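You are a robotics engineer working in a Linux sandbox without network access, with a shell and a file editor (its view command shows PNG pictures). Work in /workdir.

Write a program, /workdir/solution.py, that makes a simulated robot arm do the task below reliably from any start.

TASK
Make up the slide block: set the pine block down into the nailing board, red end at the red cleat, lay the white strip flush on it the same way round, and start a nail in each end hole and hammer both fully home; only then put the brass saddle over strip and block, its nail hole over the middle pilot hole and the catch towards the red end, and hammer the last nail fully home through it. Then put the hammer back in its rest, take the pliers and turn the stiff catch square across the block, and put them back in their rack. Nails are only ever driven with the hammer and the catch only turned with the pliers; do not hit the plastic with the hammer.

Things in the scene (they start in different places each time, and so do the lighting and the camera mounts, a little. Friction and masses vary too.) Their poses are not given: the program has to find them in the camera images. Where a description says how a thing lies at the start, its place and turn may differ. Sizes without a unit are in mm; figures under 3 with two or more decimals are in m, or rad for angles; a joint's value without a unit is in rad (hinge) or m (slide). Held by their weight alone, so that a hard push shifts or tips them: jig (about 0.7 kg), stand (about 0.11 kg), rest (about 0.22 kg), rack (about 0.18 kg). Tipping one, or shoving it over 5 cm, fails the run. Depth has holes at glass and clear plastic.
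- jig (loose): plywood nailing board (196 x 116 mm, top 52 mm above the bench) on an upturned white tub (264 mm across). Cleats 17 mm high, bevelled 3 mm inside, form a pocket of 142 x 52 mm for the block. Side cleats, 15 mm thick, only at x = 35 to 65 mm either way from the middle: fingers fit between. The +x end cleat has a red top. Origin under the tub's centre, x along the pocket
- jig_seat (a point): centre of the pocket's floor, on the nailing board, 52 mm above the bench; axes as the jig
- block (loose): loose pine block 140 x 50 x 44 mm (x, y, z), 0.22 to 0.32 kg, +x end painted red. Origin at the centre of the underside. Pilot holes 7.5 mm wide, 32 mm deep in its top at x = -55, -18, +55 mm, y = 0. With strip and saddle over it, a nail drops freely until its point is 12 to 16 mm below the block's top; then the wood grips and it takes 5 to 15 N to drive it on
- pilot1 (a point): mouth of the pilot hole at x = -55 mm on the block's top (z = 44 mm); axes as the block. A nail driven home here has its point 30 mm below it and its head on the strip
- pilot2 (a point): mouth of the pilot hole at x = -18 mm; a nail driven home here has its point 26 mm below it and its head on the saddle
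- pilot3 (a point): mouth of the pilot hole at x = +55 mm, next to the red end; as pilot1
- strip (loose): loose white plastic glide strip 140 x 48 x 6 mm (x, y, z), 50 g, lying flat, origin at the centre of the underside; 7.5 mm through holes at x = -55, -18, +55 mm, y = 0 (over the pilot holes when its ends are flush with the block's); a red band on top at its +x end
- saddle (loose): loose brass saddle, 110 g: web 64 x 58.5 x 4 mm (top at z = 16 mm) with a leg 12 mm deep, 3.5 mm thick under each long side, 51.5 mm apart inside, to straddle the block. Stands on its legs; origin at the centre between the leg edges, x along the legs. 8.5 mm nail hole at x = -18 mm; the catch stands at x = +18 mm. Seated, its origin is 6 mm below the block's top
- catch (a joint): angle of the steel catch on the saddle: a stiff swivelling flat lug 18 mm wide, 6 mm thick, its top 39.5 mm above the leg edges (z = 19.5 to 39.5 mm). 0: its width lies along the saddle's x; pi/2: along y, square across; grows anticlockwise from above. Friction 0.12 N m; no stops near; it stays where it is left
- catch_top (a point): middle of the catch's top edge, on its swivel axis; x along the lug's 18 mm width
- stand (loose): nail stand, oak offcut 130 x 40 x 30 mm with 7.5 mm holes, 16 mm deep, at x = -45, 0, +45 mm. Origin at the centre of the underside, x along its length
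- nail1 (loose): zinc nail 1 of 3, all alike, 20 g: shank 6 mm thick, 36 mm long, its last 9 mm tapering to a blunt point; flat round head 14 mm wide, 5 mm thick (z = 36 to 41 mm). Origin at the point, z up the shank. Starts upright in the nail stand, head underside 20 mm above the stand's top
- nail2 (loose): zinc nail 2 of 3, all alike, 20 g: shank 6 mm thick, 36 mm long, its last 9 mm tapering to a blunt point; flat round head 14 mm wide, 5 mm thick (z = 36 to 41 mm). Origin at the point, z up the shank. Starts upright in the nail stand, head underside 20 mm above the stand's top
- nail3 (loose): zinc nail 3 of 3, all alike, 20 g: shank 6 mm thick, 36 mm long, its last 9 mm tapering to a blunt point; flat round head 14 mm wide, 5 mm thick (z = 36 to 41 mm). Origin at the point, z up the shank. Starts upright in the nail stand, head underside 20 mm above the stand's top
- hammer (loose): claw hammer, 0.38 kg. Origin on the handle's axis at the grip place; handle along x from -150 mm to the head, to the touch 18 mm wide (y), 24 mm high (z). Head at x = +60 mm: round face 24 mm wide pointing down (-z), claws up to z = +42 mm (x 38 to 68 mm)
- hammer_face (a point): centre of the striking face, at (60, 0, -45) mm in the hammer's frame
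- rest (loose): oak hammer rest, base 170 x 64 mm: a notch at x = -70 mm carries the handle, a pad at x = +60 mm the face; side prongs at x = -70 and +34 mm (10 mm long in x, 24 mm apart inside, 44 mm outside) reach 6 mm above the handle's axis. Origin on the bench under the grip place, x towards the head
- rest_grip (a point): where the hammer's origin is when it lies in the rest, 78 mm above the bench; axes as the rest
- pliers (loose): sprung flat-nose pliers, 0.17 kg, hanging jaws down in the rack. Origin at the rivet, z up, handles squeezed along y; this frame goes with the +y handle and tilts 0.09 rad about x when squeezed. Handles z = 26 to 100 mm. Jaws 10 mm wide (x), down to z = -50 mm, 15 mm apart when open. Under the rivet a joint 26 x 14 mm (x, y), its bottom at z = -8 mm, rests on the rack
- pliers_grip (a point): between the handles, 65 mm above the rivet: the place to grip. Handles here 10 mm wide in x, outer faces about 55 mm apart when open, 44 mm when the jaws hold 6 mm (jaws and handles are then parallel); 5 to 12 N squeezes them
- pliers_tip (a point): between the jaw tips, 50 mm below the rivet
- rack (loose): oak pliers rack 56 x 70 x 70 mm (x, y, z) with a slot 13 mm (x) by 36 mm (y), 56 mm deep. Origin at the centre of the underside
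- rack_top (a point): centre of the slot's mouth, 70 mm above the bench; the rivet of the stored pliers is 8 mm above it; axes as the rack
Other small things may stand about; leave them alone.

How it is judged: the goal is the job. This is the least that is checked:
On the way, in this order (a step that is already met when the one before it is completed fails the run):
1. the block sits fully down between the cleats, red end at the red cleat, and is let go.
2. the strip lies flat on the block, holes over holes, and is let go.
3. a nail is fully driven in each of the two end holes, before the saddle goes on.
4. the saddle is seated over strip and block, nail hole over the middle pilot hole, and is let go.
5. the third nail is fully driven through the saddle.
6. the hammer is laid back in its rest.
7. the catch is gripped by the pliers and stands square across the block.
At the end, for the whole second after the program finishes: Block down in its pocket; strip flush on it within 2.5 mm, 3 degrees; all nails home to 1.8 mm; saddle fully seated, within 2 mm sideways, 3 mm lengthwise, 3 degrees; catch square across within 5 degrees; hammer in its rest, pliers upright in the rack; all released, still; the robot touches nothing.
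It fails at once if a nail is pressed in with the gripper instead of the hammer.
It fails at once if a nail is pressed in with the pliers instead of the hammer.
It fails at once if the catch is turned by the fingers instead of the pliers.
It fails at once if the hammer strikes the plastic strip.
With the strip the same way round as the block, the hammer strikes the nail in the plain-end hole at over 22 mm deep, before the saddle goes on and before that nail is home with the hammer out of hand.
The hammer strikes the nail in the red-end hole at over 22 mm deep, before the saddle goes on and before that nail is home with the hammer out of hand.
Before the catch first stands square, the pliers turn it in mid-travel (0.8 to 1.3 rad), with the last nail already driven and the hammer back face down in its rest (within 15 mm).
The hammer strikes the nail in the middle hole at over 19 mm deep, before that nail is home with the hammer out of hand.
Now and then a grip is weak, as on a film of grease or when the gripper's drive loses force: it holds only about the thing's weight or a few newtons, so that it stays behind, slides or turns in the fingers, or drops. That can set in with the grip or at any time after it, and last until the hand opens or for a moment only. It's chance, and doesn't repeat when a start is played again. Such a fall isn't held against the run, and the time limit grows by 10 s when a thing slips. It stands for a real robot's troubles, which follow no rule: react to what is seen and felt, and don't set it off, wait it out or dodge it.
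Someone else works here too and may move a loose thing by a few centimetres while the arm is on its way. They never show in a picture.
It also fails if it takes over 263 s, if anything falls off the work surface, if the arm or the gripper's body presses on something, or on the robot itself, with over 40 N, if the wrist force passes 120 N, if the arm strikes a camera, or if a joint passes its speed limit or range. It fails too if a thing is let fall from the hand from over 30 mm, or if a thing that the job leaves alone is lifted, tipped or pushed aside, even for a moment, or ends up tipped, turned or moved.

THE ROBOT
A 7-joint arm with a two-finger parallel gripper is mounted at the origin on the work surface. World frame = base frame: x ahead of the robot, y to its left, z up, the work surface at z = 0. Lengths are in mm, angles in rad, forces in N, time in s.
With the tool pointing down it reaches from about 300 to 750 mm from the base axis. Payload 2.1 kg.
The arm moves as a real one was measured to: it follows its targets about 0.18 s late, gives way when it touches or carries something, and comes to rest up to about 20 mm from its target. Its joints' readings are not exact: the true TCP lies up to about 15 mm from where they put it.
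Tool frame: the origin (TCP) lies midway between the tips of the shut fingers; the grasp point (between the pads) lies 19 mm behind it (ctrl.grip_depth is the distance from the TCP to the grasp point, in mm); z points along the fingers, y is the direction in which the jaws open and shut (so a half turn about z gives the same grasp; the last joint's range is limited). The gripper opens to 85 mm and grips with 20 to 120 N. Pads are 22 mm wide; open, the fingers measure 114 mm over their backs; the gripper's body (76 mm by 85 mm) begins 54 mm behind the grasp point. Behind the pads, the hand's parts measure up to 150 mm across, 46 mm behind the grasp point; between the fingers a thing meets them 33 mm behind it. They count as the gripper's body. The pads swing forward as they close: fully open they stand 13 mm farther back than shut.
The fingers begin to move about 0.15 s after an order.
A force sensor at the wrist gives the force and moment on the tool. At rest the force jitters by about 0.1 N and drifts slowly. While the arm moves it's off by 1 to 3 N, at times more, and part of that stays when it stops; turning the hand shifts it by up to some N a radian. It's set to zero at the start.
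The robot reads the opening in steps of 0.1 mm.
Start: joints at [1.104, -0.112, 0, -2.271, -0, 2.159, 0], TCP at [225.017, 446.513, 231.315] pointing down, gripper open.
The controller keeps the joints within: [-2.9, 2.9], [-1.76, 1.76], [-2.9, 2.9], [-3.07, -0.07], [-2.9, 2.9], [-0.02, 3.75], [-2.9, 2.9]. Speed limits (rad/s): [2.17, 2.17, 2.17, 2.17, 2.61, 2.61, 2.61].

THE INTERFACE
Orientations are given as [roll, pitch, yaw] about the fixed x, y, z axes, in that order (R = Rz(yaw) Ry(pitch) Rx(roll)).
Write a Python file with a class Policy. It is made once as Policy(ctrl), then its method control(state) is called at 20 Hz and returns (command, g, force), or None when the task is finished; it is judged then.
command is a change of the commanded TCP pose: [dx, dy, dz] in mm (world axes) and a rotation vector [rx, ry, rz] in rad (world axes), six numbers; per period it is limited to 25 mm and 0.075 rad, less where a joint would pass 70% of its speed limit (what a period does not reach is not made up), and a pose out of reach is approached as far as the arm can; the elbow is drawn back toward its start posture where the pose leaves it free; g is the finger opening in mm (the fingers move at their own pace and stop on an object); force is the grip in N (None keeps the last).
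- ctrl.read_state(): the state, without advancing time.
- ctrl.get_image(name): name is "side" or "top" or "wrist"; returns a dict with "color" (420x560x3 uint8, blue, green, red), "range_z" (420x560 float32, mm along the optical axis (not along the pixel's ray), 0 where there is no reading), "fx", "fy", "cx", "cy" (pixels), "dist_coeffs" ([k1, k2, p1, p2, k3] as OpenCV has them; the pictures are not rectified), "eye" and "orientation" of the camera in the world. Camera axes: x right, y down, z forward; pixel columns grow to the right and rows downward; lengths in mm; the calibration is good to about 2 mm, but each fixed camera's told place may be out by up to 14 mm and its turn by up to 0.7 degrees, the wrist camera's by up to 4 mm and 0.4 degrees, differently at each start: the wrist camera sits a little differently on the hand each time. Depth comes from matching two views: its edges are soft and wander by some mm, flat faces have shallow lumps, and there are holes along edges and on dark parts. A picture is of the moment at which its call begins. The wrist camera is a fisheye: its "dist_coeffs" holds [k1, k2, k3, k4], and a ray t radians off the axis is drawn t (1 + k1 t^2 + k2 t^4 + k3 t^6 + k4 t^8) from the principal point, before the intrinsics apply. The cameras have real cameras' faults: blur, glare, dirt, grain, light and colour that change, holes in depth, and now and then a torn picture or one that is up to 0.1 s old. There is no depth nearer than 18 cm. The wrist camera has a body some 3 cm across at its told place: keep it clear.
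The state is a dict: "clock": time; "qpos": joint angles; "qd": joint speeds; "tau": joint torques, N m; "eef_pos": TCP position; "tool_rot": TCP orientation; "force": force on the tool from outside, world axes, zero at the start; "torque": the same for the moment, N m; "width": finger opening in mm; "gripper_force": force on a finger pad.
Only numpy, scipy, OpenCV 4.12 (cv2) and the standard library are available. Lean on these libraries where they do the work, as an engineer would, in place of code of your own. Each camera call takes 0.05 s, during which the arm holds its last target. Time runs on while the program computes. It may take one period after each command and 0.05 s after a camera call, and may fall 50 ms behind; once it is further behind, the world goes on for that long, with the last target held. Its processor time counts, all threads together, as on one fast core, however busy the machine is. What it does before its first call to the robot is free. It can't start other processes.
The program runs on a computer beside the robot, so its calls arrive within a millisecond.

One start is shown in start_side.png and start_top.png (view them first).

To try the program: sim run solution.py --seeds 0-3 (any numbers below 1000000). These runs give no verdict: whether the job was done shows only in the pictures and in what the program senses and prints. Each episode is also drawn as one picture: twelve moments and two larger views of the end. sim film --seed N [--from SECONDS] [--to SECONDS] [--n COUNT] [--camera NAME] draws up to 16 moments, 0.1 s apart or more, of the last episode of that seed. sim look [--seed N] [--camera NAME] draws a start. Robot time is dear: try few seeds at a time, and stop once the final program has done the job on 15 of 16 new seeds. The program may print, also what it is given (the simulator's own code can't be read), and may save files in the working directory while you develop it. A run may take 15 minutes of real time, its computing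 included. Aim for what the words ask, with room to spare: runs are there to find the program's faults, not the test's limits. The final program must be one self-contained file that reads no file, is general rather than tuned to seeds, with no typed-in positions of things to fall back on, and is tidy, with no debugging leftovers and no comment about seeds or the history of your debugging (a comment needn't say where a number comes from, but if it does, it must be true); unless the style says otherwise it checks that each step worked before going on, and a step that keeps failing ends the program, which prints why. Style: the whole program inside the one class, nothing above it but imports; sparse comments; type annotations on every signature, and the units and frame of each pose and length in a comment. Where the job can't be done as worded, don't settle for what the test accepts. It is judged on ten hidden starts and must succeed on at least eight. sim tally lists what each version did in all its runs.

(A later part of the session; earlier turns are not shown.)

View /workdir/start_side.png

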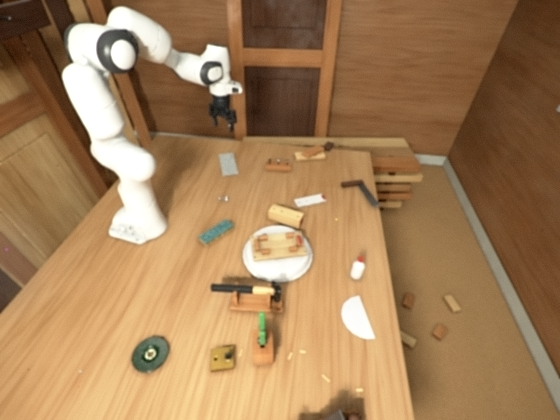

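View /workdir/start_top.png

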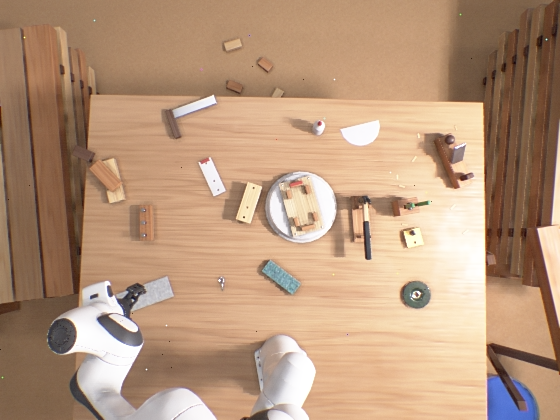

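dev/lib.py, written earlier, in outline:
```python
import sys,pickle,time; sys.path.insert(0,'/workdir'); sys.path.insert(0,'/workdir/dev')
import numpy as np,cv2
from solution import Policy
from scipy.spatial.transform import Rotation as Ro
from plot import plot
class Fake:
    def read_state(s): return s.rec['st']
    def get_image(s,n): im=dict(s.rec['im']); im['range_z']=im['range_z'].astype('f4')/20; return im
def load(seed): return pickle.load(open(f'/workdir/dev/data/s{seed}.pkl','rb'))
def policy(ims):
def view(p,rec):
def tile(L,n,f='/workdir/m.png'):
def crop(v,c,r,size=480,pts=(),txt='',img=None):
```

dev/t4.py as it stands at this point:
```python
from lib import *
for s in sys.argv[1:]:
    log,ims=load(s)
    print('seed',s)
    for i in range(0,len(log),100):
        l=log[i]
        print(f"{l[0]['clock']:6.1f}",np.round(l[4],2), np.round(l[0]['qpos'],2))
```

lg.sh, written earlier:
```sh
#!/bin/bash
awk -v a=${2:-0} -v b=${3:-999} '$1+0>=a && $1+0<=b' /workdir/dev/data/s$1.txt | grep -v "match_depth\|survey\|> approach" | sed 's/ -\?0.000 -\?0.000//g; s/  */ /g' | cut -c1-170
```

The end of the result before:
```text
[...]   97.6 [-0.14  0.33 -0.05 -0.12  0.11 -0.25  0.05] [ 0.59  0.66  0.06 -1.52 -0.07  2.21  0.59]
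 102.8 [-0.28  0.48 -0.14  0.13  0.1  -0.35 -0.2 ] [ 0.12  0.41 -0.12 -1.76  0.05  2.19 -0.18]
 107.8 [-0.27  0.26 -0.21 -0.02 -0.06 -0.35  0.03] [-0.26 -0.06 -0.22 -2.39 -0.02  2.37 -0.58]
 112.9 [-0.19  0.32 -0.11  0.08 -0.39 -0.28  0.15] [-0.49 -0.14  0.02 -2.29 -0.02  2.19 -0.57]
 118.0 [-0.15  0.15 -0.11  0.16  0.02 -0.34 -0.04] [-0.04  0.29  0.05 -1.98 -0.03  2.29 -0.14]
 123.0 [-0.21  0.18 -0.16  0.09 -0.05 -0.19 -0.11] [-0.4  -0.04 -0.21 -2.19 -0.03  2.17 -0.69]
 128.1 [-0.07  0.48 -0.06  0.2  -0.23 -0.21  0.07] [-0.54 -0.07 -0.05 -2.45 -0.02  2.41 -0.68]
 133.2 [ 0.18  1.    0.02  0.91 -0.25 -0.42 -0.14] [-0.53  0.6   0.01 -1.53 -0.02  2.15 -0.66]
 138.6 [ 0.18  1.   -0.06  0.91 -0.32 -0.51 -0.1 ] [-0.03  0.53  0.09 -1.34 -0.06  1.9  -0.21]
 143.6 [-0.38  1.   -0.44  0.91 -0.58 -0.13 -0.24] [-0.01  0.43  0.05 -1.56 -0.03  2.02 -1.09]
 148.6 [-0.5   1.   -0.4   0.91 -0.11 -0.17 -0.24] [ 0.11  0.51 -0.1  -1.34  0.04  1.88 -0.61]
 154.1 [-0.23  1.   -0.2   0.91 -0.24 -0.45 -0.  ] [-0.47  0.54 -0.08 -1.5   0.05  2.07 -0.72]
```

```bash
cd /workdir && cat > dev/t4.py <<'E'
from lib import *
s=sys.argv[1]; a,b=float(sys.argv[2]),float(sys.argv[3])
log,ims=load(s)
for i in range(1,len(log)):
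    l=log[i]
    if a<l[0]['clock']<b:
        st=Policy.gap(l[5],log[i-1][5])
        print(f"{l[0]['clock']:6.2f}",'cmd',l[5][:3,3].round(0),'r',np.hypot(*l[5][:2,3]).round(0),'step',st[:3].round(1),(st[3:]*1000).round(0),'err',Policy.gap(l[1],log[i-3][2])[:3].round(1),'qd',np.round(l[0]['qd'],2),np.round(l[4][[1,3]],2))
E
python3 dev/t4.py 12 128.5 134; dev/lg.sh 12 127 136
```

```text
128.55 cmd [ 476. -144.  110.] r 497.0 step [-1.1  0.1  4.3] [-1. -3.  1.] err [0.5 0.3 2. ] qd [ 0.   -0.03  0.    0.   -0.   -0.04  0.01] [0.18 0.38]
128.60 cmd [ 473. -142.  118.] r 494.0 step [-2.3  1.2  8.1] [-1. -7.  5.] err [0.3 0.3 0.6] qd [ 0.    0.02 -0.    0.   -0.   -0.01  0.01] [0.19 0.4 ]
128.65 cmd [ 474. -142.  123.] r 495.0 step [0.4 0.3 4.5] [ 1. -3.  5.] err [ 0.1  0.3 -0.4] qd [-0.    0.02  0.    0.   -0.01 -0.    0.01] [0.19 0.42]
128.70 cmd [ 475. -140.  129.] r 495.0 step [1.3 1.7 6.3] [-2. -3. -9.] err [-0.   0.4 -0.8] qd [-0.   -0.   -0.   -0.   -0.01 -0.01  0.  ] [0.18 0.44]
128.75 cmd [ 476. -139.  138.] r 496.0 step [0.6 1.1 8.8] [-1. -4.  1.] err [ 0.   0.3 -0.7] qd [-0.   -0.01 -0.    0.02  0.   -0.03  0.  ] [0.17 0.45]
128.80 cmd [ 477. -136.  148.] r 497.0 step [ 1.8  2.7 10.5] [11. -8. -8.] err [ 0.4  0.2 -0.4] qd [ 0.   -0.04  0.    0.04 -0.   -0.07  0.  ] [0.16 0.45]
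128.85 cmd [ 478. -136.  157.] r 498.0 step [ 1.  -0.   8.7] [ 7. -5. -6.] err [0.9 0.2 0.1] qd [ 0.   -0.09  0.02  0.06  0.   -0.14  0.  ] [0.15 0.45]
128.90 cmd [ 479. -138.  163.] r 499.0 step [ 0.9 -1.3  5.8] [ 5. -2. 23.] err [1.4 0.4 0.8] qd [ 0.   -0.16  0.03  0.09  0.   -0.23  0.02] [0.13 0.44]
128.95 cmd [ 480. -138.  164.] r 499.0 step [ 0.5 -0.2  1.3] [3. 2. 9.] err [1.8 0.6 1.5] qd [ 0.   -0.23  0.03  0.12  0.   -0.31  0.04] [0.12 0.44]
129.00 cmd [ 480. -137.  162.] r 500.0 step [ 0.6  0.8 -1.7] [ -0.   5. -13.] err [2.2 0.5 2.5] qd [ 0.   -0.29  0.01  0.14  0.   -0.37 -0.  ] [0.11 0.43]
129.05 cmd [ 481. -136.  160.] r 500.0 step [ 0.2  1.  -2.9] [1. 5. 3.] err [2.4 0.  3.5] qd [-0.   -0.31 -0.    0.14  0.01 -0.38  0.  ] [0.11 0.41]
129.10 cmd [ 481. -136.  158.] r 500.0 step [ 0.1 -0.  -1.5] [-1.  2. -4.] err [ 2.3 -0.5  4.3] qd [-0.   -0.28  0.    0.12  0.01 -0.34  0.  ] [0.11 0.4 ]
129.15 cmd [ 481. -136.  159.] r 500.0 step [ 0.2 -0.   0.9] [-1. -1. -2.] err [ 2.  -0.8  4.5] qd [-0.   -0.21  0.    0.08  0.02 -0.25 -0.  ] [0.13 0.38]
129.20 cmd [ 485. -138.  156.] r 504.0 step [ 3.9 -1.8 -3.4] [2. 4. 6.] err [ 1.4 -0.9  3.9] qd [ 0.   -0.12  0.    0.04  0.01 -0.14  0.  ] [0.16 0.36]
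129.25 cmd [ 485. -138.  159.] r 504.0 step [-0.1 -0.   3.4] [-0. -3. -1.] err [ 0.8 -0.8  2.6] qd [-0.   -0.03  0.01  0.   -0.   -0.05 -0.  ] [0.18 0.35]
129.30 cmd [ 481. -137.  166.] r 500.0 step [-3.7  0.7  7.4] [-1. -9.  7.] err [ 0.3 -0.7  1. ] qd [-0.    0.01  0.01 -0.   -0.   -0.01  0.  ] [0.2  0.35]
129.35 cmd [ 481. -137.  167.] r 500.0 step [-0.1  0.5  0.9] [-0. -1. -3.] err [-0.  -0.5 -0.2] qd [ 0.    0.03  0.   -0.   -0.   -0.   -0.  ] [0.19 0.35]
129.40 cmd [ 480. -136.  166.] r 499.0 step [-0.6  0.3 -0.7] [1. 1. 2.] err [-0.2 -0.5 -0.8] qd [ 0.  0.  0.  0. -0. -0.  0.] [0.17 0.36]
129.50 cmd [ 476. -135.  165.] r 494.0 step [-4.7  1.6 -1.3] [-2.  0. -0.] err [ 0.1 -0.6 -0.3] qd [-0.   -0.01 -0.    0.01  0.01  0.   -0.  ] [0.16 0.36]
129.55 cmd [ 480. -137.  169.] r 499.0 step [ 4.3 -2.   4.3] [-3.  1. -0.] err [ 0.3 -0.6 -0.1] qd [-0.   -0.01  0.    0.    0.01  0.   -0.  ] [0.16 0.36]
129.60 cmd [ 480. -136.  174.] r 499.0 step [0.4 0.9 4.8] [ 1. -3. -7.] err [ 0.3 -0.5  0.1] qd [-0.   -0.    0.   -0.    0.   -0.01 -0.  ] [0.16 0.35]
129.65 cmd [ 480. -137.  181.] r 499.0 step [-0.4 -1.1  6.4] [-3. -2.  6.] err [ 0.2 -0.5  0.1] qd [-0.   -0.01  0.    0.    0.   -0.02  0.  ] [0.15 0.35]
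129.70 cmd [ 480. -138.  188.] r 499.0 step [-0.4 -0.8  7.5] [-5. -1. -8.] err [ 0.  -0.3 -0. ] qd [-0.   -0.02  0.01  0.01  0.   -0.05  0.  ] [0.15 0.36]
129.75 cmd [ 479. -139.  197.] r 499.0 step [-0.9 -1.7  8.4] [-12.   2.  -6.] err [ 0.  -0.2 -0. ] qd [-0.   -0.05  0.    0.04  0.   -0.1  -0.  ] [0.14 0.36]
129.80 cmd [ 478. -139.  204.] r 498.0 step [-0.3  0.   7. ] [-1.  1. -2.] err [ 0.2 -0.2  0.2] qd [ 0.   -0.1   0.    0.07 -0.   -0.17  0.  ] [0.12 0.36]
129.85 cmd [ 478. -140.  209.] r 498.0 step [ 0.  -0.3  5.6] [-3.  2. -1.] err [ 0.4 -0.2  0.6] qd [-0.   -0.16  0.    0.1   0.   -0.25  0.  ] [0.11 0.35]
129.90 cmd [ 479. -140.  212.] r 499.0 step [ 0.3 -0.3  2.9] [ 0.  2. -2.] err [ 0.7 -0.3  1.3] qd [-0.   -0.21  0.    0.13 -0.   -0.33 -0.  ] [0.1  0.34]
129.95 cmd [ 480. -141.  212.] r 500.0 step [ 0.9 -1.4 -0. ] [1. 4. 0.] err [ 0.9 -0.2  2.1] qd [-0.   -0.24  0.    0.15 -0.   -0.38 -0.  ] [0.09 0.33]
130.00 cmd [ 482. -146.  210.] r 503.0 step [ 2.1 -4.2 -1.5] [ 7.  3. 28.] err [ 1.1 -0.1  2.9] qd [ 0.   -0.25  0.01  0.15 -0.   -0.38  0.  ] [0.08 0.32]
130.05 cmd [ 491. -150.  203.] r 514.0 step [ 9.5 -4.8 -7.4] [ 2. 11.  2.] err [1.3 0.  3.7] qd [-0.   -0.23  0.    0.14  0.   -0.34 -0.  ] [0.09 0.31]
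130.10 cmd [ 499. -155.  203.] r 523.0 step [ 7.9 -4.6 -0.5] [1. 2. 1.] err [1.4 0.1 4. ] qd [-0.01 -0.16  0.    0.13 -0.   -0.26 -0.  ] [0.1  0.29]
130.15 cmd [ 508. -160.  203.] r 533.0 step [ 9.4 -4.9  0.5] [ 3. -0.  2.] err [ 1.3 -0.1  3.6] qd [-0.03 -0.05  0.    0.14  0.   -0.18 -0.  ] [0.12 0.28]
130.20 cmd [ 520. -163.  204.] r 545.0 step [11.1 -3.4  1.3] [15. -4. -4.] err [ 1.5 -0.4  2.5] qd [-0.04  0.09 -0.    0.19 -0.   -0.11 -0.03] [0.14 0.27]
130.25 cmd [ 531. -170.  206.] r 557.0 step [11.  -6.5  1.3] [ 4. -1. -0.] err [ 1.6 -0.7  1.4] qd [-0.06  0.21 -0.    0.28  0.   -0.08 -0.07] [0.15 0.28]
130.30 cmd [ 543. -178.  207.] r 571.0 step [12.3 -8.3  0.9] [ 0. -0.  2.] err [ 2.  -1.   0.5] qd [-0.07  0.34  0.    0.41  0.   -0.08 -0.1 ] [0.15 0.28]
130.35 cmd [ 557. -187.  207.] r 588.0 step [13.9 -9.3  0.5] [-0. -0.  3.] err [ 2.7 -1.3  0.1] qd [-0.09  0.46 -0.    0.55  0.   -0.11 -0.12] [0.15 0.28]
130.40 cmd [ 572. -198.  206.] r 605.0 step [ 15.3 -10.7  -0.6] [0. 1. 3.] err [ 3.5 -1.4  0.1] qd [-0.1   0.56 -0.01  0.7   0.01 -0.15 -0.14] [0.15 0.28]
130.45 cmd [ 588. -209.  206.] r 624.0 step [ 15.9 -11.1  -0.2] [-0.  1.  3.] err [ 4.5 -1.5  0.5] qd [-0.1   0.65 -0.02  0.84  0.02 -0.19 -0.17] [0.15 0.28]
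130.50 cmd [ 604. -220.  207.] r 643.0 step [ 16.  -10.9   0.3] [-1. -0.  3.] err [ 5.5 -1.5  1.1] qd [-0.11  0.74 -0.04  0.98  0.03 -0.24 -0.2 ] [0.14 0.28]
130.55 cmd [ 619. -230.  208.] r 661.0 step [ 15.3 -10.4   1.1] [-1. -2.  4.] err [ 6.3 -1.7  1.8] qd [-0.12  0.83 -0.05  1.12  0.04 -0.3  -0.23] [0.14 0.27]
130.60 cmd [ 634. -241.  209.] r 678.0 step [ 14.8 -10.2   1.4] [-1. -2.  4.] err [ 6.9 -1.8  2.3] qd [-0.13  0.91 -0.05  1.25  0.04 -0.35 -0.24] [0.14 0.27]
130.65 cmd [ 648. -250.  211.] r 695.0 step [13.8 -9.9  1.7] [-1. -2.  3.] err [ 7.1 -1.8  2.6] qd [-0.13  0.97 -0.05  1.36  0.05 -0.39 -0.24] [0.14 0.27]
130.70 cmd [ 661. -260.  213.] r 710.0 step [12.7 -9.1  1.9] [-1. -2.  3.] err [ 6.9 -1.7  2.6] qd [-0.14  1.01 -0.04  1.43  0.05 -0.43 -0.24] [0.13 0.27]
130.75 cmd [ 672. -268.  215.] r 723.0 step [11.1 -8.   2.1] [-1. -3.  2.] err [ 6.2 -1.3  2.2] qd [-0.14  1.02 -0.03  1.46  0.05 -0.47 -0.23] [0.13 0.26]
130.80 cmd [ 681. -274.  217.] r 734.0 step [ 9.  -6.1  2.1] [-0. -3.  2.] err [ 4.9 -0.5  1.5] qd [-0.13  1.01 -0.02  1.47  0.04 -0.5  -0.21] [0.13 0.26]
130.85 cmd [ 689. -278.  219.] r 743.0 step [ 7.8 -4.4  2.4] [ 0. -4.  3.] err [3.3 0.4 0.6] qd [-0.13  0.99 -0.02  1.46  0.04 -0.53 -0.19] [0.14 0.26]
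130.90 cmd [ 693. -282.  221.] r 749.0 step [ 4.8 -4.4  1.3] [-0. -1.  1.] err [ 1.5  1.4 -0.3] qd [-0.13  0.96 -0.01  1.45  0.03 -0.53 -0.17] [0.14 0.27]
130.95 cmd [ 696. -287.  220.] r 753.0 step [ 2.7 -4.2 -0.4] [-3.  3.  2.] err [ 0.6  2.2 -0.6] qd [-0.12  0.9   0.    1.41  0.04 -0.49 -0.15] [0.15 0.27]
131.00 cmd [ 697. -293.  220.] r 756.0 step [ 0.4 -6.1  0.2] [-21.   8.   6.] err [ 0.1  2.8 -0.3] qd [-0.1   0.81  0.    1.32  0.04 -0.47 -0.13] [0.15 0.28]
131.05 cmd [ 698. -293.  221.] r 757.0 step [ 1.  -0.6  0.2] [ 4. -3. -1.] err [-0.4  3.4  0.3] qd [-0.08  0.71  0.    1.18  0.01 -0.45 -0.11] [0.16 0.29]
131.10 cmd [ 698. -290.  221.] r 756.0 step [0.7 3.7 0.7] [21. -9. -6.] err [-1.4  3.9  0.7] qd [-0.07  0.6  -0.    1.   -0.   -0.4  -0.1 ] [0.18 0.3 ]
131.15 cmd [ 697. -289.  222.] r 754.0 step [-1.6  0.6  0.3] [ 1.  0. -1.] err [-2.6  4.2  0.9] qd [-0.04  0.49 -0.02  0.81  0.   -0.32 -0.09] [0.19 0.31]
131.20 cmd [ 695. -289.  222.] r 753.0 step [-1.5  0.1  0.4] [-1.  0.  1.] err [-3.7  4.6  0.8] qd [-0.04  0.37 -0.    0.6   0.   -0.22 -0.04] [0.21 0.33]
131.25 cmd [ 693. -294.  221.] r 753.0 step [-2.2 -5.1 -0.9] [-25.  11.   7.] err [-4.4  4.9  0.5] qd [-0.03  0.25  0.    0.39  0.02 -0.13 -0.02] [0.24 0.35]
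131.30 cmd [ 694. -295.  220.] r 754.0 step [ 0.9 -1.2 -1.5] [-1. -0. -0.] err [-5.   5.3  0.2] qd [-0.02  0.13 -0.    0.21  0.01 -0.07 -0.02] [0.26 0.37]
131.35 cmd [ 696. -295.  218.] r 756.0 step [ 1.6  0.  -1.2] [ 6. -3. -3.] err [-5.4  5.3  0.1] qd [-0.01  0.05  0.    0.08  0.   -0.03 -0.03] [0.29 0.4 ]
131.40 cmd [ 697. -295.  218.] r 757.0 step [ 1.4  0.6 -0.8] [10. -4. -4.] err [-5.6  5.4  0.2] qd [-0.    0.01 -0.    0.03  0.   -0.01 -0.03] [0.31 0.42]
131.45 cmd [ 697. -295.  217.] r 756.0 step [-0.4 -0.5 -0.3] [-2.  2.  1.] err [-5.6  5.4  0.5] qd [ 0.    0.    0.    0.02  0.   -0.01 -0.01] [0.35 0.44]
131.50 cmd [ 696. -295.  217.] r 756.0 step [-0.   0.4 -0. ] [ 1. -0.  1.] err [-5.4  5.3  0.8] qd [-0.    0.02 -0.    0.04 -0.   -0.01 -0.  ] [0.38 0.47]
131.55 cmd [ 695. -297.  218.] r 756.0 step [-1.2 -2.3  0.3] [-15.   6.   5.] err [-5.1  5.   1. ] qd [-0.01  0.03  0.    0.05  0.   -0.01 -0.  ] [0.4  0.49]
131.60 cmd [ 696. -296.  218.] r 756.0 step [0.3 0.7 0.2] [ 1. -1.  2.] err [-4.9  4.5  0.8] qd [-0.01  0.03  0.    0.05  0.   -0.01 -0.  ] [0.43 0.51]
131.65 cmd [ 696. -296.  218.] r 756.0 step [0.2 0.3 0.2] [ 1. -0. -0.] err [-4.7  4.   0.5] qd [-0.01  0.03 -0.    0.04  0.   -0.01 -0.02] [0.45 0.53]
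131.70 cmd [ 696. -295.  218.] r 756.0 step [0.4 0.5 0.2] [  5.  -2. -13.] err [-4.6  3.6  0.1] qd [-0.01  0.03  0.    0.02 -0.    0.   -0.03] [0.48 0.56]
131.80 cmd [ 695. -296.  218.] r 755.0 step [-1.  -0.3 -0.5] [ 3. -1. 10.] err [-4.4  3.4 -0.5] qd [-0.    0.02 -0.    0.02 -0.   -0.01 -0.  ] [0.5  0.58]
131.85 cmd [ 693. -296.  216.] r 753.0 step [-2.6 -0.  -1.4] [ 2.  1. -0.] err [-4.3  3.4 -0.6] qd [ 0.    0.01 -0.    0.02 -0.   -0.01 -0.  ] [0.53 0.6 ]
131.90 cmd [ 692. -298.  213.] r 754.0 step [-0.5 -2.7 -3.5] [-11. -14.   1.] err [-4.3  3.4 -0.5] qd [-0.    0.    0.    0.01  0.   -0.01  0.  ] [0.57 0.63]
131.95 cmd [ 682. -295.  212.] r 743.0 step [-10.1   3.   -0.9] [ 5.  3. -1.] err [-4.2  3.3 -0.4] qd [-0. -0.  0. -0.  0. -0. -0.] [0.6  0.66]
132.00 cmd [ 672. -293.  208.] r 734.0 step [-9.5  1.9 -3.6] [ 5.  2. -1.] err [-3.9  3.1 -0.1] qd [-0.01  0.   -0.    0.    0.   -0.   -0.01] [0.64 0.69]
132.05 cmd [ 663. -293.  204.] r 725.0 step [-9.3  1.  -4.4] [ 3.  1. -1.] err [-3.3  2.7  0.4] qd [-0.02 -0.01 -0.   -0.05  0.    0.04 -0.03] [0.66 0.71]
132.10 cmd [ 653. -294.  199.] r 716.0 step [-9.7 -1.2 -5.3] [-7.  4.  1.] err [-2.5  2.1  0.7] qd [-0.04 -0.09 -0.   -0.26  0.    0.16 -0.03] [0.67 0.72]
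132.15 cmd [ 644. -296.  191.] r 709.0 step [-9.  -2.3 -7.2] [-9.  2.  1.] err [-2.1  1.7  0.5] qd [-0.05 -0.19 -0.   -0.49  0.    0.28 -0.05] [0.68 0.73]
132.20 cmd [ 643. -297.  185.] r 708.0 step [-1.7 -1.5 -5.9] [-4. -3.  0.] err [-2.2  1.5  0.2] qd [-0.07 -0.28 -0.   -0.68 -0.    0.38 -0.07] [0.69 0.73]
132.25 cmd [ 644. -298.  179.] r 710.0 step [ 1.3 -1.  -6.3] [-1. -2.  0.] err [-2.7  1.5 -0. ] qd [-0.08 -0.35 -0.   -0.82 -0.    0.46 -0.09] [0.7  0.72]
132.30 cmd [ 647. -298.  174.] r 712.0 step [ 3.4  0.8 -5.5] [ 4. -4.  2.] err [-3.4  1.5 -0.3] qd [-0.09 -0.36  0.   -0.89 -0.    0.52 -0.09] [0.71 0.73]
132.35 cmd [ 650. -299.  168.] r 715.0 step [ 2.5 -1.  -6.1] [-1. -1.  1.] err [-4.1  1.4 -0.6] qd [-0.08 -0.32 -0.   -0.81  0.    0.5  -0.08] [0.72 0.74]
132.40 cmd [ 655. -302.  157.] r 721.0 step [  5.1  -3.  -10.1] [-1. -0. -0.] err [-4.6  1.5 -0.8] qd [-0.07 -0.22 -0.   -0.64 -0.    0.43 -0.07] [0.73 0.75]
132.45 cmd [ 655. -302.  152.] r 722.0 step [ 0.4 -0.7 -5.3] [ -3.   1. -25.] err [-4.5  1.7 -0.9] qd [-0.04 -0.1  -0.   -0.46 -0.    0.35 -0.05] [0.75 0.77]
132.50 cmd [ 654. -303.  148.] r 721.0 step [-1.1 -0.9 -4.1] [ 1. -0.  6.] err [-4.   2.1 -1. ] qd [-0.01  0.01 -0.   -0.28 -0.    0.29 -0.02] [0.76 0.78]
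132.55 cmd [ 653. -304.  145.] r 721.0 step [-1.  -0.9 -2.9] [ 2. -1. 18.] err [-3.1  2.6 -1.2] qd [ 0.    0.07  0.   -0.19 -0.    0.26 -0.  ] [0.78 0.79]
132.60 cmd [ 653. -304.  143.] r 720.0 step [-0.3  0.3 -1.7] [ 0. -1.  1.] err [-2.5  2.9 -1.5] qd [-0.    0.11 -0.   -0.13 -0.    0.23 -0.  ] [0.79 0.81]
132.65 cmd [ 659. -307.  145.] r 727.0 step [ 5.9 -2.9  1.4] [-1. -3.  0.] err [-2.3  2.9 -1.9] qd [ 0.    0.12  0.   -0.1   0.    0.22 -0.  ] [0.81 0.82]
132.70 cmd [ 660. -305.  145.] r 727.0 step [1.2 1.7 0.1] [  2.  -2. -32.] err [-2.4  2.8 -2.2] qd [-0.    0.11  0.   -0.09 -0.    0.19 -0.01] [0.83 0.84]
132.75 cmd [ 660. -304.  145.] r 727.0 step [ 0.4  0.8 -0.2] [ 5. -3. -6.] err [-2.5  2.7 -2.3] qd [-0.    0.1   0.   -0.04 -0.    0.13 -0.02] [0.85 0.86]
132.80 cmd [ 660. -305.  144.] r 727.0 step [-0.5 -0.6 -1.2] [ 1.  1. 12.] err [-2.3  2.6 -1.9] qd [ 0.    0.09  0.    0.   -0.    0.09 -0.  ] [0.87 0.89]
132.85 cmd [ 660. -305.  143.] r 727.0 step [ 0.3 -0.1 -1.2] [ 1. -0.  1.] err [-2.   2.4 -1.3] qd [ 0.    0.05  0.   -0.    0.    0.05 -0.  ] [0.9  0.91]
132.90 cmd [ 660. -305.  141.] r 727.0 step [ 0.  -0.5 -1.3] [-1.  1.  4.] err [-1.8  2.3 -0.6] qd [-0.    0.02  0.   -0.   -0.    0.02  0.  ] [0.92 0.91]
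132.95 cmd [ 660. -305.  140.] r 727.0 step [ 0.1 -0.1 -1.2] [-1.  1. -2.] err [-1.8  2.2  0. ] qd [-0.    0.   -0.   -0.    0.    0.01 -0.  ] [0.96 0.91]
133.00 cmd [ 660. -305.  139.] r 727.0 step [ 0.1  0.5 -0.5] [ 1.  1. -5.] err [-1.8  2.1  0.4] qd [-0.    0.   -0.    0.   -0.    0.01 -0.  ] [1.   0.91]
133.05 cmd [ 661. -305.  140.] r 728.0 step [ 0.2 -0.1  0.1] [ 1. -2.  9.] err [-1.8  1.9  0.5] qd [-0.  0. -0.  0. -0.  0.  0.] [1.   0.91]
133.10 cmd [ 661. -305.  140.] r 728.0 step [0.1 0.3 0. ] [ 0. -0. -5.] err [-1.9  1.8  0.3] qd [-0.    0.01 -0.    0.   -0.    0.    0.  ] [1.   0.91]
133.15 cmd [ 660. -306.  140.] r 728.0 step [-0.6 -1.4  0.1] [-4.  2.  2.] err [-1.9  1.8  0.1] qd [ 0.    0.01 -0.    0.    0.    0.   -0.  ] [1.   0.91]
133.20 cmd [ 658. -305.  140.] r 725.0 step [-2.1  1.3  0.7] [ 6.  9. -3.] err [-2.   1.8 -0.2] qd [ 0.    0.01  0.   -0.    0.    0.01 -0.  ] [1.   0.91]
133.25 cmd [ 657. -303.  141.] r 723.0 step [-1.4  1.9  0.4] [10.  5.  7.] err [-1.9  1.7 -0.5] qd [-0.    0.01 -0.    0.   -0.    0.01  0.  ] [1.   0.91]
133.30 cmd [ 660. -305.  140.] r 727.0 step [ 3.4 -1.8 -1. ] [ -8. -15.  -3.] err [-1.9  1.7 -0.7] qd [ 0.  0. -0.  0. -0. -0.  0.] [1.   0.91]
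133.35 cmd [ 659. -305.  140.] r 726.0 step [-1.  -0.1  0.1] [-2.  5.  5.] err [-2.   1.6 -0.9] qd [-0.  0. -0.  0.  0.  0.  0.] [1.   0.91]
133.40 cmd [ 659. -307.  140.] r 727.0 step [-0.3 -1.7 -0. ] [-14.   4. -13.] err [-2.1  1.6 -0.9] qd [-0.01  0.    0.01  0.    0.   -0.    0.  ] [1.   0.91]
133.45 cmd [ 660. -306.  140.] r 727.0 step [ 0.8  0.7 -0.3] [ 0. -3. -2.] err [-2.1  1.5 -0.9] qd [-0.01 -0.    0.01  0.   -0.   -0.   -0.  ] [1.   0.91]
133.50 cmd [ 659. -306.  140.] r 727.0 step [-0.1 -0.3  0.2] [ 0. -0.  3.] err [-2.1  1.4 -0.9] qd [-0.  0. -0.  0.  0. -0.  0.] [1.   0.91]
133.55 cmd [ 658. -307.  140.] r 726.0 step [-1.1 -0.4  0.1] [ 1.  3. -1.] err [-2.2  1.4 -0.9] qd [0. 0. 0. 0. 0. 0. 0.] [1.   0.91]
133.60 cmd [ 658. -306.  140.] r 726.0 step [-0.2  0.9  0.1] [2. 1. 3.] err [-2.2  1.4 -0.9] qd [-0.  0. -0.  0.  0.  0.  0.] [1.   0.91]
133.65 cmd [ 658. -307.  140.] r 726.0 step [ 0.1 -0.8 -0.1] [-2. -1. -3.] err [-2.2  1.4 -0.9] qd [0. 0. 0. 0. 0. 0. 0.] [1.   0.91]
133.70 cmd [ 659. -306.  140.] r 727.0 step [ 0.7  0.1 -0. ] [ 0. -3.  4.] err [-2.1  1.4 -0.9] qd [ 0.  0. -0. -0.  0. -0.  0.] [1.   0.91]
133.75 cmd [ 659. -307.  140.] r 727.0 step [-0.3 -0.3 -0.1] [-2.  1. -0.] err [-2.2  1.4 -1. ] qd [ 0. -0. -0.  0.  0. -0.  0.] [1.   0.91]
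133.80 cmd [ 658. -306.  140.] r 725.0 step [-1.   0.7  0.4] [ 3.  4. -3.] err [-2.2  1.4 -0.9] qd [ 0.  0.  0. -0.  0.  0. -0.] [1.   0.91]
133.85 cmd [ 658. -306.  140.] r 726.0 step [ 0.6  0.1 -0.1] [-3. -2.  5.] err [-2.2  1.4 -0.9] qd [-0.  0. -0. -0.  0.  0.  0.] [1.   0.91]
133.90 cmd [ 658. -306.  140.] r 726.0 step [ 0.  0. -0.] [ 1. -0. -6.] err [-2.1  1.4 -0.9] qd [-0.  0. -0.  0.  0.  0. -0.] [1.   0.91]
133.95 cmd [ 659. -307.  140.] r 727.0 step [ 0.3 -0.7 -0.1] [-0. -3.  4.] err [-2.2  1.4 -0.9] qd [ 0.  0.  0.  0.  0. -0.  0.] [1.   0.91]
127.65 lower ([462.16 -133.25 57.39 | 0.000 0.015 0.102] 40 3) -> True z 61.39 err [0.04 0.08 0. ] [-0.17 -0.12 -0.09] F [-10.53 1.59 23.43] w 16.1 122.5
127.65 feel_in ([448.61 -133.83 78.00 | 0.101] 40 3 (1 3)) -> True z 61.39 err [0.04 0.08 0. ] [-0.17 -0.12 -0.09] F [-10.53 1.59 23.43] w 16.1 122.5
127.90 release () -> None z 61.82 err [ 0.67 -0.21 0.43] [-0.73 -2.6 -0.37] F [-0.59 0.78 0.62] w 26.7 0.0
128.60 > in_holder (hammer)
129.45 settle () -> None z 149.34 err [-0.14 -0.52 -0.66] [-1.06 0.41 0.12] F [-0.46 0.38 0.11] w 27.0 0.0
129.45 #50 look stow/in_holder/approach
129.45 match_edges (rest [448.61 -133.83 -0.00 | 0.094]) -> ([450.51 -136.16 0.00 | 0.094] 0.622)
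129.45 find (rest) -> ([450.51 -136.16 0.00 | 0.094] 0.981)
129.45 match_edges (hammer [450.51 -136.16 78.00 | 0.094]) -> ([449.04 -133.94 78.00 | 0.100] 0.962)
129.45 height_at ([379.38 -140.89 90.00 | 0.100]) -> 91.24
129.45 height_at ([419.19 -136.92 90.00 | 0.100]) -> 91.17
129.45 height_at ([463.96 -132.45 90.00 | 0.100]) -> 88.85
129.45 > turn_catch ()
129.45 > take_tool (pliers)
129.45 > in_holder (pliers)
131.75 settle () -> None z 204.73 err [-4.51 3.43 -0.27] [ 1.24 0.67 -0.27] F [ 0. 0.27 -0.04] w 76.0 0.0
131.75 #51 look turn_catch/take_tool/in_holder/approach
131.75 match_edges (rack [641.02 -289.60 0.00 | 0.137]) -> ([642.76 -290.29 -0.00 | 0.136] 0.941)
131.75 find (rack) -> ([642.76 -290.29 -0.00 | 0.136] 0.999)
131.75 pliers_offset ([642.76 -290.29 78.00 | 0.136]) -> [-0.66 0.2 0.28]
131.75 choose pliers ([0.00 0.00 56.00 | 0.000] 55) room 95.6
131.75 > pick (pliers [0.00 0.00 56.00 | 0.000] 55)
133.10 lower ([642.76 -290.29 130.03 | 0.136] 110 6) -> False z 130.37 err [-1.86 1.81 0.34] [1.58 2.97 1.23] F [-0.33 0.59 0.26] w 76.0 0.0
134.60 settle (1) -> None z 129.08 err [-2.13 1.46 -0.95] [2.25 3.66 0.62] F [-0.29 0.58 0.38] w 62.0 0.0
135.20 fingers (52.00) -> None z 131.66 err [0.11 0.69 1.64] [ 0.39 -1.71 1.39] F [-1.09 0.97 3.75] w 52.1 5.7
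```

```bash
cd /workdir && for s in 0 2 5 7 8 9 12 21 31 37; do echo "== $s"; grep -h "find (rack) -> .*\] \(0\.[6-9]\|1\)\|pliers_offset\|grip pliers\|!!\|match_edges (rack" dev/data/s$s.txt | sed 's/ -\?0.000 -\?0.000//g; s/  */ /g' | cut -c1-150; done
```

```text
== 0
 4.34 find (rack) -> ([648.05 -268.63 -0.00 | 0.241] 0.986)
 6.61 find (rack) -> ([650.97 -273.64 0.00 | 0.230] 0.986)
 87.58 !! approach the saddle slipped out of the fingers
 87.58 !! carry the saddle slipped out of the fingers
 87.58 !! fit_saddle the saddle slipped out of the fingers
104.33 !! feel_in the saddle will not go down
104.33 !! fit_saddle the saddle will not go down
110.83 !! feel_in the saddle will not go down
110.83 !! fit_saddle the saddle will not go down
153.38 match_edges (rack [644.09 -270.69 0.00 | 0.207]) -> ([643.09 -270.14 0.00 | 0.223] 0.667)
153.38 find (rack) -> ([643.09 -270.14 0.00 | 0.223] 0.999)
156.32 grip pliers [-1.32 0.00 -54.86 | 0.000 0.003 0.000] 0
171.88 match_edges (rack [643.09 -271.08 0.00 | 0.220]) -> ([644.15 -270.66 0.00 | 0.234] 0.773)
171.88 find (rack) -> ([644.15 -270.66 0.00 | 0.234] 1)
171.88 grip pliers [-1.32 0.00 -54.86 | 0.000 0.003 0.000] 0
176.57 match_edges (rack [644.15 -270.66 0.00 | 0.248]) -> ([644.23 -270.12 0.00 | 0.252] 0.667)
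176.57 find (rack) -> ([644.23 -270.12 0.00 | 0.252] 0.993)
== 2
 6.89 find (rack) -> ([487.73 -418.57 -0.00 | -0.074] 1)
135.83 match_edges (rack [482.34 -418.39 0.00 | -0.088]) -> ([481.74 -418.29 0.00 | -0.101] 0.812)
135.83 find (rack) -> ([481.74 -418.29 0.00 | -0.101] 1)
138.73 grip pliers [-1.53 0.00 -54.81 | 0.000 0.005 0.000] 0
154.88 match_edges (rack [483.74 -418.29 0.00 | -0.084]) -> ([482.17 -418.59 -0.00 | -0.095] 0.909)
154.88 find (rack) -> ([482.17 -418.59 -0.00 | -0.095] 1)
154.88 grip pliers [-1.53 0.00 -54.81 | 0.000 0.005 0.000] 0
159.48 match_edges (rack [484.17 -418.59 -0.00 | -0.106]) -> ([482.70 -418.25 -0.00 | -0.092] 1)
159.48 find (rack) -> ([482.70 -418.25 -0.00 | -0.092] 1)
159.48 !! stow the pliers does not sit in the rack
161.33 match_edges (rack [482.70 -418.25 -0.00 | -0.087]) -> ([482.23 -418.26 -0.00 | -0.088] 1)
161.33 find (rack) -> ([482.23 -418.26 -0.00 | -0.088] 1)
164.13 grip pliers [-1.34 0.00 -54.44 | 0.000 0.004 0.000] 0
164.93 match_edges (rack [482.23 -418.86 -0.00 | -0.085]) -> ([482.23 -418.58 0.00 | -0.098] 0.909)
164.93 find (rack) -> ([482.23 -418.58 0.00 | -0.098] 1)
164.93 grip pliers [-1.34 0.00 -54.44 | 0.000 0.004 0.000] 0
169.93 match_edges (rack [482.23 -418.58 0.00 | -0.042]) -> ([482.45 -418.17 0.00 | -0.062] 0.875)
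169.93 find (rack) -> ([482.45 -418.17 0.00 | -0.062] 1)
== 5
 4.59 find (rack) -> ([574.05 -264.61 0.00 | -0.008] 1)
 6.88 find (rack) -> ([576.43 -262.71 0.00 | -0.004] 1)
 51.60 !! pick the grip on the nail2 is weak
 51.60 !! take_nail the grip on the nail2 is weak
 51.60 !! start_nail the grip on the nail2 is weak
 85.65 !! hammer_home the hammer has turned in the fingers
160.90 match_edges (rack [577.27 -264.98 0.00 | 0.038]) -> ([577.94 -264.78 -0.00 | 0.025] 0.875)
160.90 find (rack) -> ([577.94 -264.78 -0.00 | 0.025] 1)
163.70 grip pliers [-1.33 0.00 -54.22 | 0.000 0.004 0.000] 0
178.20 match_edges (rack [577.94 -264.78 -0.00 | 0.030]) -> ([578.19 -264.91 0.00 | 0.021] 0.818)
178.20 find (rack) -> ([578.19 -264.91 0.00 | 0.021] 1)
178.20 grip pliers [-1.33 0.00 -54.22 | 0.000 0.004 0.000] 0
183.15 match_edges (rack [576.19 -264.98 0.00 | 0.022]) -> ([577.55 -264.96 0.00 | 0.013] 0.875)
183.15 find (rack) -> ([577.55 -264.96 0.00 | 0.013] 1)
== 7
 6.88 find (rack) -> ([585.90 -351.10 -0.00 | 0.122] 0.991)
 48.57 !! pick the grip on the nail2 is weak
 48.57 !! nail_from_stand the grip on the nail2 is weak
 48.57 !! start_nail the grip on the nail2 is weak
135.12 match_edges (rack [583.29 -348.44 0.00 | 0.129]) -> ([582.24 -348.00 0.00 | 0.143] 0.895)
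135.12 find (rack) -> ([582.24 -348.00 0.00 | 0.143] 0.997)
135.12 pliers_offset ([582.24 -348.00 78.00 | 0.143]) -> [ 1.73 -0.11 0.02]
137.97 pliers_offset ([581.64 -347.34 130.19 | 0.002 0.002 0.144]) -> [-1.59 -1.61 0.08]
137.97 grip pliers [-2.28 0.00 -54.31 | 0.000 0.003 0.000] 1.6
140.67 pliers_offset ([679.94 -8.19 190.01 | -0.001 -0.001 -0.167]) -> [ 0.59 -0.15 0.43]
140.67 grip pliers [-1.69 0.00 -53.88 | 0.000 0.003 0.000] 0.731
149.87 pliers_offset ([678.55 -9.21 189.54 | -0.002 0.001 -0.166]) -> [ 0.31 -0.13 0.06]
149.87 grip pliers [-1.38 0.00 -53.82 | 0.000 0.003 0.000] 0.315
152.77 match_edges (rack [582.24 -348.09 0.00 | 0.114]) -> ([583.07 -348.56 0.00 | 0.135] 0.9)
152.77 find (rack) -> ([583.07 -348.56 0.00 | 0.135] 1)
152.77 pliers_offset ([617.29 -341.98 142.41 | 0.003 -0.002 0.143]) -> [ 0.49 -0.11 -0.37]
152.77 grip pliers [-0.89 0.00 -54.19 | 0.000 0.003 0.000] 0.611
157.62 match_edges (rack [583.07 -348.73 0.00 | 0.121]) -> ([581.86 -347.40 -0.00 | 0.155] 0.941)
157.62 find (rack) -> ([581.86 -347.40 -0.00 | 0.155] 0.98)
157.62 pliers_offset ([581.86 -347.40 78.00 | 0.155]) -> [ 3.33 -0.02 0.22]
== 8
 4.60 find (rack) -> ([551.39 -287.09 0.00 | -0.002] 1)
 6.86 find (rack) -> ([554.37 -288.82 0.00 | 0.006] 1)
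133.52 match_edges (rack [552.51 -287.46 0.00 | -0.007]) -> ([551.96 -286.82 -0.00 | 0.005] 0.812)
133.52 find (rack) -> ([551.96 -286.82 -0.00 | 0.005] 0.987)
136.47 grip pliers [-1.47 0.00 -54.67 | 0.000 0.005 0.000] 0
152.22 match_edges (rack [551.96 -288.62 -0.00 | -0.023]) -> ([551.93 -287.50 -0.00 | -0.011] 0.773)
152.22 find (rack) -> ([551.93 -287.50 -0.00 | -0.011] 1)
152.22 grip pliers [-1.47 0.00 -54.67 | 0.000 0.005 0.000] 0
156.77 match_edges (rack [551.93 -287.50 -0.00 | -0.011]) -> ([553.36 -287.42 -0.00 | 0.001] 0.75)
156.77 find (rack) -> ([553.36 -287.42 -0.00 | 0.001] 0.992)
== 9
 6.85 find (rack) -> ([610.68 -351.36 -0.00 | 0.159] 1)
130.67 match_edges (rack [609.68 -353.07 0.00 | 0.139]) -> ([610.09 -353.05 0.00 | 0.159] 0.867)
130.67 find (rack) -> ([610.09 -353.05 0.00 | 0.159] 0.995)
130.67 pliers_offset ([610.09 -353.05 78.00 | 0.159]) -> [ 0.36 -0.42 0.41]
134.97 pliers_offset ([606.95 -350.98 128.77 | 0.002 0.004 0.158]) -> [-1.3 -0.06 0.75]
134.97 grip pliers [0.17 0.00 -53.92 | 0.000 0.001 0.000] 1.5
137.72 pliers_offset ([717.65 30.00 190.09 | 0.001 0.002 0.175]) -> [ 1.43 -0.17 0.17]
137.72 grip pliers [1.60 0.00 -53.75 | 0.000 0.001 0.000] 1.44
149.82 pliers_offset ([720.48 30.36 190.23 | 0.001 -0.001 0.173]) -> [-2.56 -0.08 -0.09]
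149.82 grip pliers [-1.04 0.00 -53.84 | -0.000 0.010 0.000] 3.11
152.52 match_edges (rack [610.07 -353.05 0.00 | 0.151]) -> ([609.14 -353.63 0.00 | 0.172] 0.833)
152.52 find (rack) -> ([609.14 -353.63 0.00 | 0.172] 1)
152.52 pliers_offset ([640.61 -346.28 142.88 | 0.003 0.000 0.159]) -> [0.75 0.07 0.61]
152.52 grip pliers [-0.29 0.00 -53.24 | -0.000 0.010 0.000] 0.961
158.77 match_edges (rack [609.14 -353.17 0.00 | 0.170]) -> ([609.06 -352.52 -0.00 | 0.184] 0.882)
158.77 find (rack) -> ([609.06 -352.52 -0.00 | 0.184] 1)
158.77 pliers_offset ([609.06 -352.52 78.00 | 0.184]) -> [0.94 0.18 0.34]
== 12
 4.60 find (rack) -> ([639.83 -289.09 -0.00 | 0.139] 1)
 6.91 find (rack) -> ([640.10 -289.04 0.00 | 0.107] 0.886)
 57.75 !! pick the grip on the hammer is weak
 57.75 !! take_tool the grip on the hammer is weak
 57.75 !! hammer_home the grip on the hammer is weak
131.75 match_edges (rack [641.02 -289.60 0.00 | 0.137]) -> ([642.76 -290.29 -0.00 | 0.136] 0.941)
131.75 find (rack) -> ([642.76 -290.29 -0.00 | 0.136] 0.999)
131.75 pliers_offset ([642.76 -290.29 78.00 | 0.136]) -> [-0.66 0.2 0.28]
136.05 pliers_offset ([639.84 -288.55 129.11 | 0.002 0.006 0.138]) -> [-2.37 -1.7 0.52]
136.05 grip pliers [-1.25 -0.00 -53.14 | 0.000 0.002 -0.000] 1.08
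138.70 pliers_offset ([740.96 7.59 188.92 | -0.001 0.001 -0.192]) -> [-3.85 -0.79 -0.32]
138.70 grip pliers [-5.52 -0.00 -53.37 | 0.000 0.066 0.000] 7.47
149.60 pliers_offset ([742.72 9.74 189.05 | -0.001 -0.002 -0.191]) -> [ 0.58 -0.63 0.43]
149.60 grip pliers [-5.29 -0.00 -52.95 | 0.000 0.066 0.000] 0.475
152.30 match_edges (rack [640.76 -290.29 -0.00 | 0.119]) -> ([639.93 -290.43 0.00 | 0.147] 0.867)
152.30 find (rack) -> ([639.93 -290.43 0.00 | 0.147] 1)
152.30 pliers_offset ([676.32 -282.14 142.07 | 0.004 -0.001 0.138]) -> [ 2.35 -1.26 0.13]
152.30 grip pliers [-4.35 -0.00 -52.89 | 0.000 0.066 0.000] 0.941
158.15 !! stow the pliers will not go down
159.10 pliers_offset ([636.32 -287.86 142.96 | 0.000 -0.002 0.154]) -> [-0.24 0.11 0.48]
159.10 grip pliers [-4.45 -0.00 -52.40 | 0.000 0.066 0.000] 0.495
160.15 match_edges (rack [639.93 -290.43 0.00 | 0.136]) -> ([640.56 -290.21 0.00 | 0.158] 0.833)
160.15 find (rack) -> ([640.56 -290.21 0.00 | 0.158] 1)
160.15 pliers_offset ([671.89 -283.63 140.78 | 0.001 0.001 0.148]) -> [-0.28 0.7 0.71]
160.15 grip pliers [-4.56 -0.00 -51.69 | 0.000 0.066 0.000] 0.723
166.45 match_edges (rack [640.56 -290.14 0.00 | 0.115]) -> ([642.51 -290.06 0.00 | 0.142] 0.938)
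166.45 find (rack) -> ([642.51 -290.06 0.00 | 0.142] 0.991)
166.45 pliers_offset ([642.51 -290.06 78.00 | 0.142]) -> [-1.31 0.69 0.8 ]
167.00 match_edges (rack [640.51 -290.06 0.00 | 0.097]) -> ([643.06 -290.45 0.00 | 0.122] 0.933)
167.00 find (rack) -> ([643.06 -290.45 0.00 | 0.122] 1)
167.00 pliers_offset ([643.06 -290.45 78.00 | 0.122]) -> [-3.17 0.87 0.34]
171.30 pliers_offset ([640.15 -288.15 128.42 | 0.000 0.002 0.123]) -> [-4.01 0.51 0.16]
171.30 grip pliers [-3.19 0.00 -54.16 | -0.000 0.068 -0.000] 7.91
173.10 !! pick the pliers slides in the fingers
173.10 !! take_tool the pliers slides in the fingers
173.10 !! stow the pliers slides in the fingers
175.10 match_edges (rack [641.06 -290.27 0.00 | 0.113]) -> ([642.95 -290.53 0.00 | 0.128] 0.867)
175.10 find (rack) -> ([642.95 -290.53 0.00 | 0.128] 0.989)
175.10 pliers_offset ([642.95 -290.53 78.00 | 0.128]) -> [-3.12 0.45 1.31]
179.40 pliers_offset ([640.39 -288.37 129.08 | 0.001 0.001 0.127]) -> [-3.02 -0.1 0.27]
179.40 grip pliers [0.16 0.00 -54.02 | -0.000 0.002 -0.000] 1.24
180.20 match_edges (rack [640.95 -290.53 0.00 | 0.143]) -> ([640.34 -290.31 0.00 | 0.151] 0.923)
180.20 find (rack) -> ([640.34 -290.31 0.00 | 0.151] 0.999)
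180.20 pliers_offset ([670.93 -285.21 139.34 | 0.000 0.001 0.130]) -> [-3.76 1.4 -0.4 ]
180.20 grip pliers [-4.07 0.00 -54.42 | 0.000 0.064 -0.000] 7.35
186.50 match_edges (rack [640.34 -289.69 0.00 | 0.126]) -> ([642.91 -289.93 0.00 | 0.131] 0.778)
186.50 find (rack) -> ([642.91 -289.93 0.00 | 0.131] 0.999)
186.50 pliers_offset ([642.91 -289.93 78.00 | 0.131]) -> [-3.31 0.09 0.47]
== 21
 6.89 find (rack) -> ([577.94 -358.36 0.00 | -0.013] 1)
 15.62 !! pick the grip on the block is weak
 15.62 !! fetch the grip on the block is weak
 15.62 !! carry the grip on the block is weak
 15.62 !! seat_block the grip on the block is weak
134.97 match_edges (rack [578.07 -358.49 0.00 | -0.032]) -> ([579.60 -359.02 0.00 | -0.040] 0.882)
134.97 find (rack) -> ([579.60 -359.02 0.00 | -0.040] 1)
134.97 pliers_offset ([579.60 -359.02 78.00 | -0.040]) -> [-0.74 -0.42 0.28]
137.82 pliers_offset ([578.33 -358.22 129.97 | 0.002 0.004 -0.039]) -> [-2.47 -0.3 0.19]
137.82 grip pliers [-2.24 0.00 -54.32 | -0.000 0.004 -0.000] 1.01
140.38 pliers_offset ([589.75 -42.70 189.89 | -0.245]) -> [-1.31 -0.31 0.23]
140.38 grip pliers [-2.76 -0.00 -54.09 | -0.000 0.004 -0.000] 0.572
149.62 pliers_offset ([590.04 -42.41 190.27 | -0.243]) -> [ 0.38 -0.39 0.41]
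149.62 grip pliers [-2.61 0.00 -53.69 | -0.000 0.004 -0.000] 0.434
152.43 match_edges (rack [578.13 -359.02 0.00 | -0.044]) -> ([578.85 -359.27 0.00 | -0.038] 0.9)
152.43 find (rack) -> ([578.85 -359.27 0.00 | -0.038] 1)
152.43 pliers_offset ([614.86 -359.49 141.87 | 0.003 -0.001 -0.040]) -> [ 0.19 -0.71 -0.41]
152.43 grip pliers [-2.53 0.00 -54.09 | -0.000 0.004 -0.000] 0.413
157.47 match_edges (rack [578.85 -359.24 0.00 | -0.033]) -> ([579.55 -359.14 0.00 | -0.046] 0.882)
157.47 find (rack) -> ([579.55 -359.14 0.00 | -0.046] 0.995)
157.47 pliers_offset ([579.55 -359.14 78.00 | -0.046]) -> [ 0.98 -0.47 0.38]
== 31
 6.58 find (rack) -> ([523.12 -399.42 0.00 | -0.268] 0.954)
 84.99 !! pick the grip on the saddle is weak
 84.99 !! fetch the grip on the saddle is weak
 84.99 !! carry the grip on the saddle is weak
 84.99 !! fit_saddle the grip on the saddle is weak
113.14 !! pick the grip on the hammer is weak
113.14 !! take_tool the grip on the hammer is weak
113.14 !! hammer_home the grip on the hammer is weak
136.04 match_edges (rack [523.86 -402.86 0.00 | -0.292]) -> ([524.25 -403.34 0.00 | -0.259] 0.824)
136.04 find (rack) -> ([524.25 -403.34 0.00 | -0.259] 1)
136.04 pliers_offset ([524.25 -403.34 78.00 | -0.259]) -> [-0.23 -0.04 -0. ]
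138.89 pliers_offset ([522.83 -402.75 131.27 | 0.000 0.003 -0.256]) -> [-0.84 -0.51 0.19]
138.89 grip pliers [-1.85 0.00 -54.01 | -0.000 0.004 -0.000] 0.386
141.54 pliers_offset ([647.71 -79.57 189.98 | -0.001 0.000 -0.015]) -> [-0.46 -0.37 1.42]
141.54 grip pliers [-2.04 0.00 -52.59 | -0.000 0.004 -0.000] 1.43
151.14 pliers_offset ([647.54 -79.72 190.10 | -0.011]) -> [-1.36 -0.35 -1.5 ]
151.14 grip pliers [-2.58 0.00 -54.09 | -0.000 0.004 -0.000] 1.59
153.79 match_edges (rack [524.25 -403.34 0.00 | -0.237]) -> ([524.16 -403.32 0.00 | -0.243] 1)
153.79 find (rack) -> ([524.16 -403.32 0.00 | -0.243] 1)
153.79 pliers_offset ([559.02 -411.01 143.07 | 0.003 -0.002 -0.260]) -> [ 0.16 -0.31 0.94]
153.79 grip pliers [-2.52 0.00 -53.14 | -0.000 0.004 -0.000] 0.945
159.09 match_edges (rack [524.16 -403.32 0.00 | -0.260]) -> ([524.03 -402.57 -0.00 | -0.238] 0.882)
159.09 find (rack) -> ([524.03 -402.57 -0.00 | -0.238] 1)
159.09 pliers_offset ([524.03 -402.57 78.00 | -0.238]) -> [ 3.75 -0.53 -0.47]
== 37
 4.58 find (rack) -> ([630.63 -277.61 0.00 | -0.127] 0.968)
 6.85 find (rack) -> ([631.18 -282.23 0.00 | -0.082] 1)
126.00 match_edges (rack [630.52 -280.41 0.00 | -0.091]) -> ([629.44 -279.94 -0.00 | -0.094] 0.588)
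126.00 find (rack) -> ([629.44 -279.94 -0.00 | -0.094] 0.987)
126.00 pliers_offset ([629.44 -279.94 78.00 | -0.094]) -> [ 0.82 -0.82 -0.02]
129.00 pliers_offset ([627.66 -279.49 130.54 | -0.000 0.003 -0.093]) -> [-0.18 -0.59 0.18]
129.00 grip pliers [-1.82 -0.00 -54.51 | -0.000 0.004 0.000] 0.195
131.50 pliers_offset ([532.81 -24.77 190.14 | 0.122]) -> [-0.13 -0.65 0.05]
131.50 grip pliers [-1.88 -0.00 -54.46 | -0.000 0.004 0.000] 0.07
140.90 pliers_offset ([536.57 -24.29 190.07 | -0.001 -0.001 0.126]) -> [-0.32 -0.29 0.18]
140.90 grip pliers [-2.00 -0.00 -54.28 | -0.000 0.004 0.000] 0.22
143.65 match_edges (rack [629.44 -279.94 -0.00 | -0.087]) -> ([630.40 -280.57 -0.00 | -0.080] 0.833)
143.65 find (rack) -> ([630.40 -280.57 -0.00 | -0.080] 1)
143.65 pliers_offset ([664.51 -282.13 142.05 | 0.002 -0.000 -0.093]) -> [ 0.3 -0.65 0.05]
143.65 grip pliers [-1.88 -0.00 -54.23 | -0.000 0.004 0.000] 0.131
148.30 match_edges (rack [630.40 -280.45 -0.00 | -0.087]) -> ([629.24 -279.95 -0.00 | -0.094] 0.647)
148.30 find (rack) -> ([629.24 -279.95 -0.00 | -0.094] 1)
148.30 pliers_offset ([629.24 -279.95 78.00 | -0.094]) -> [ 3.29 -0.13 0.21]
```

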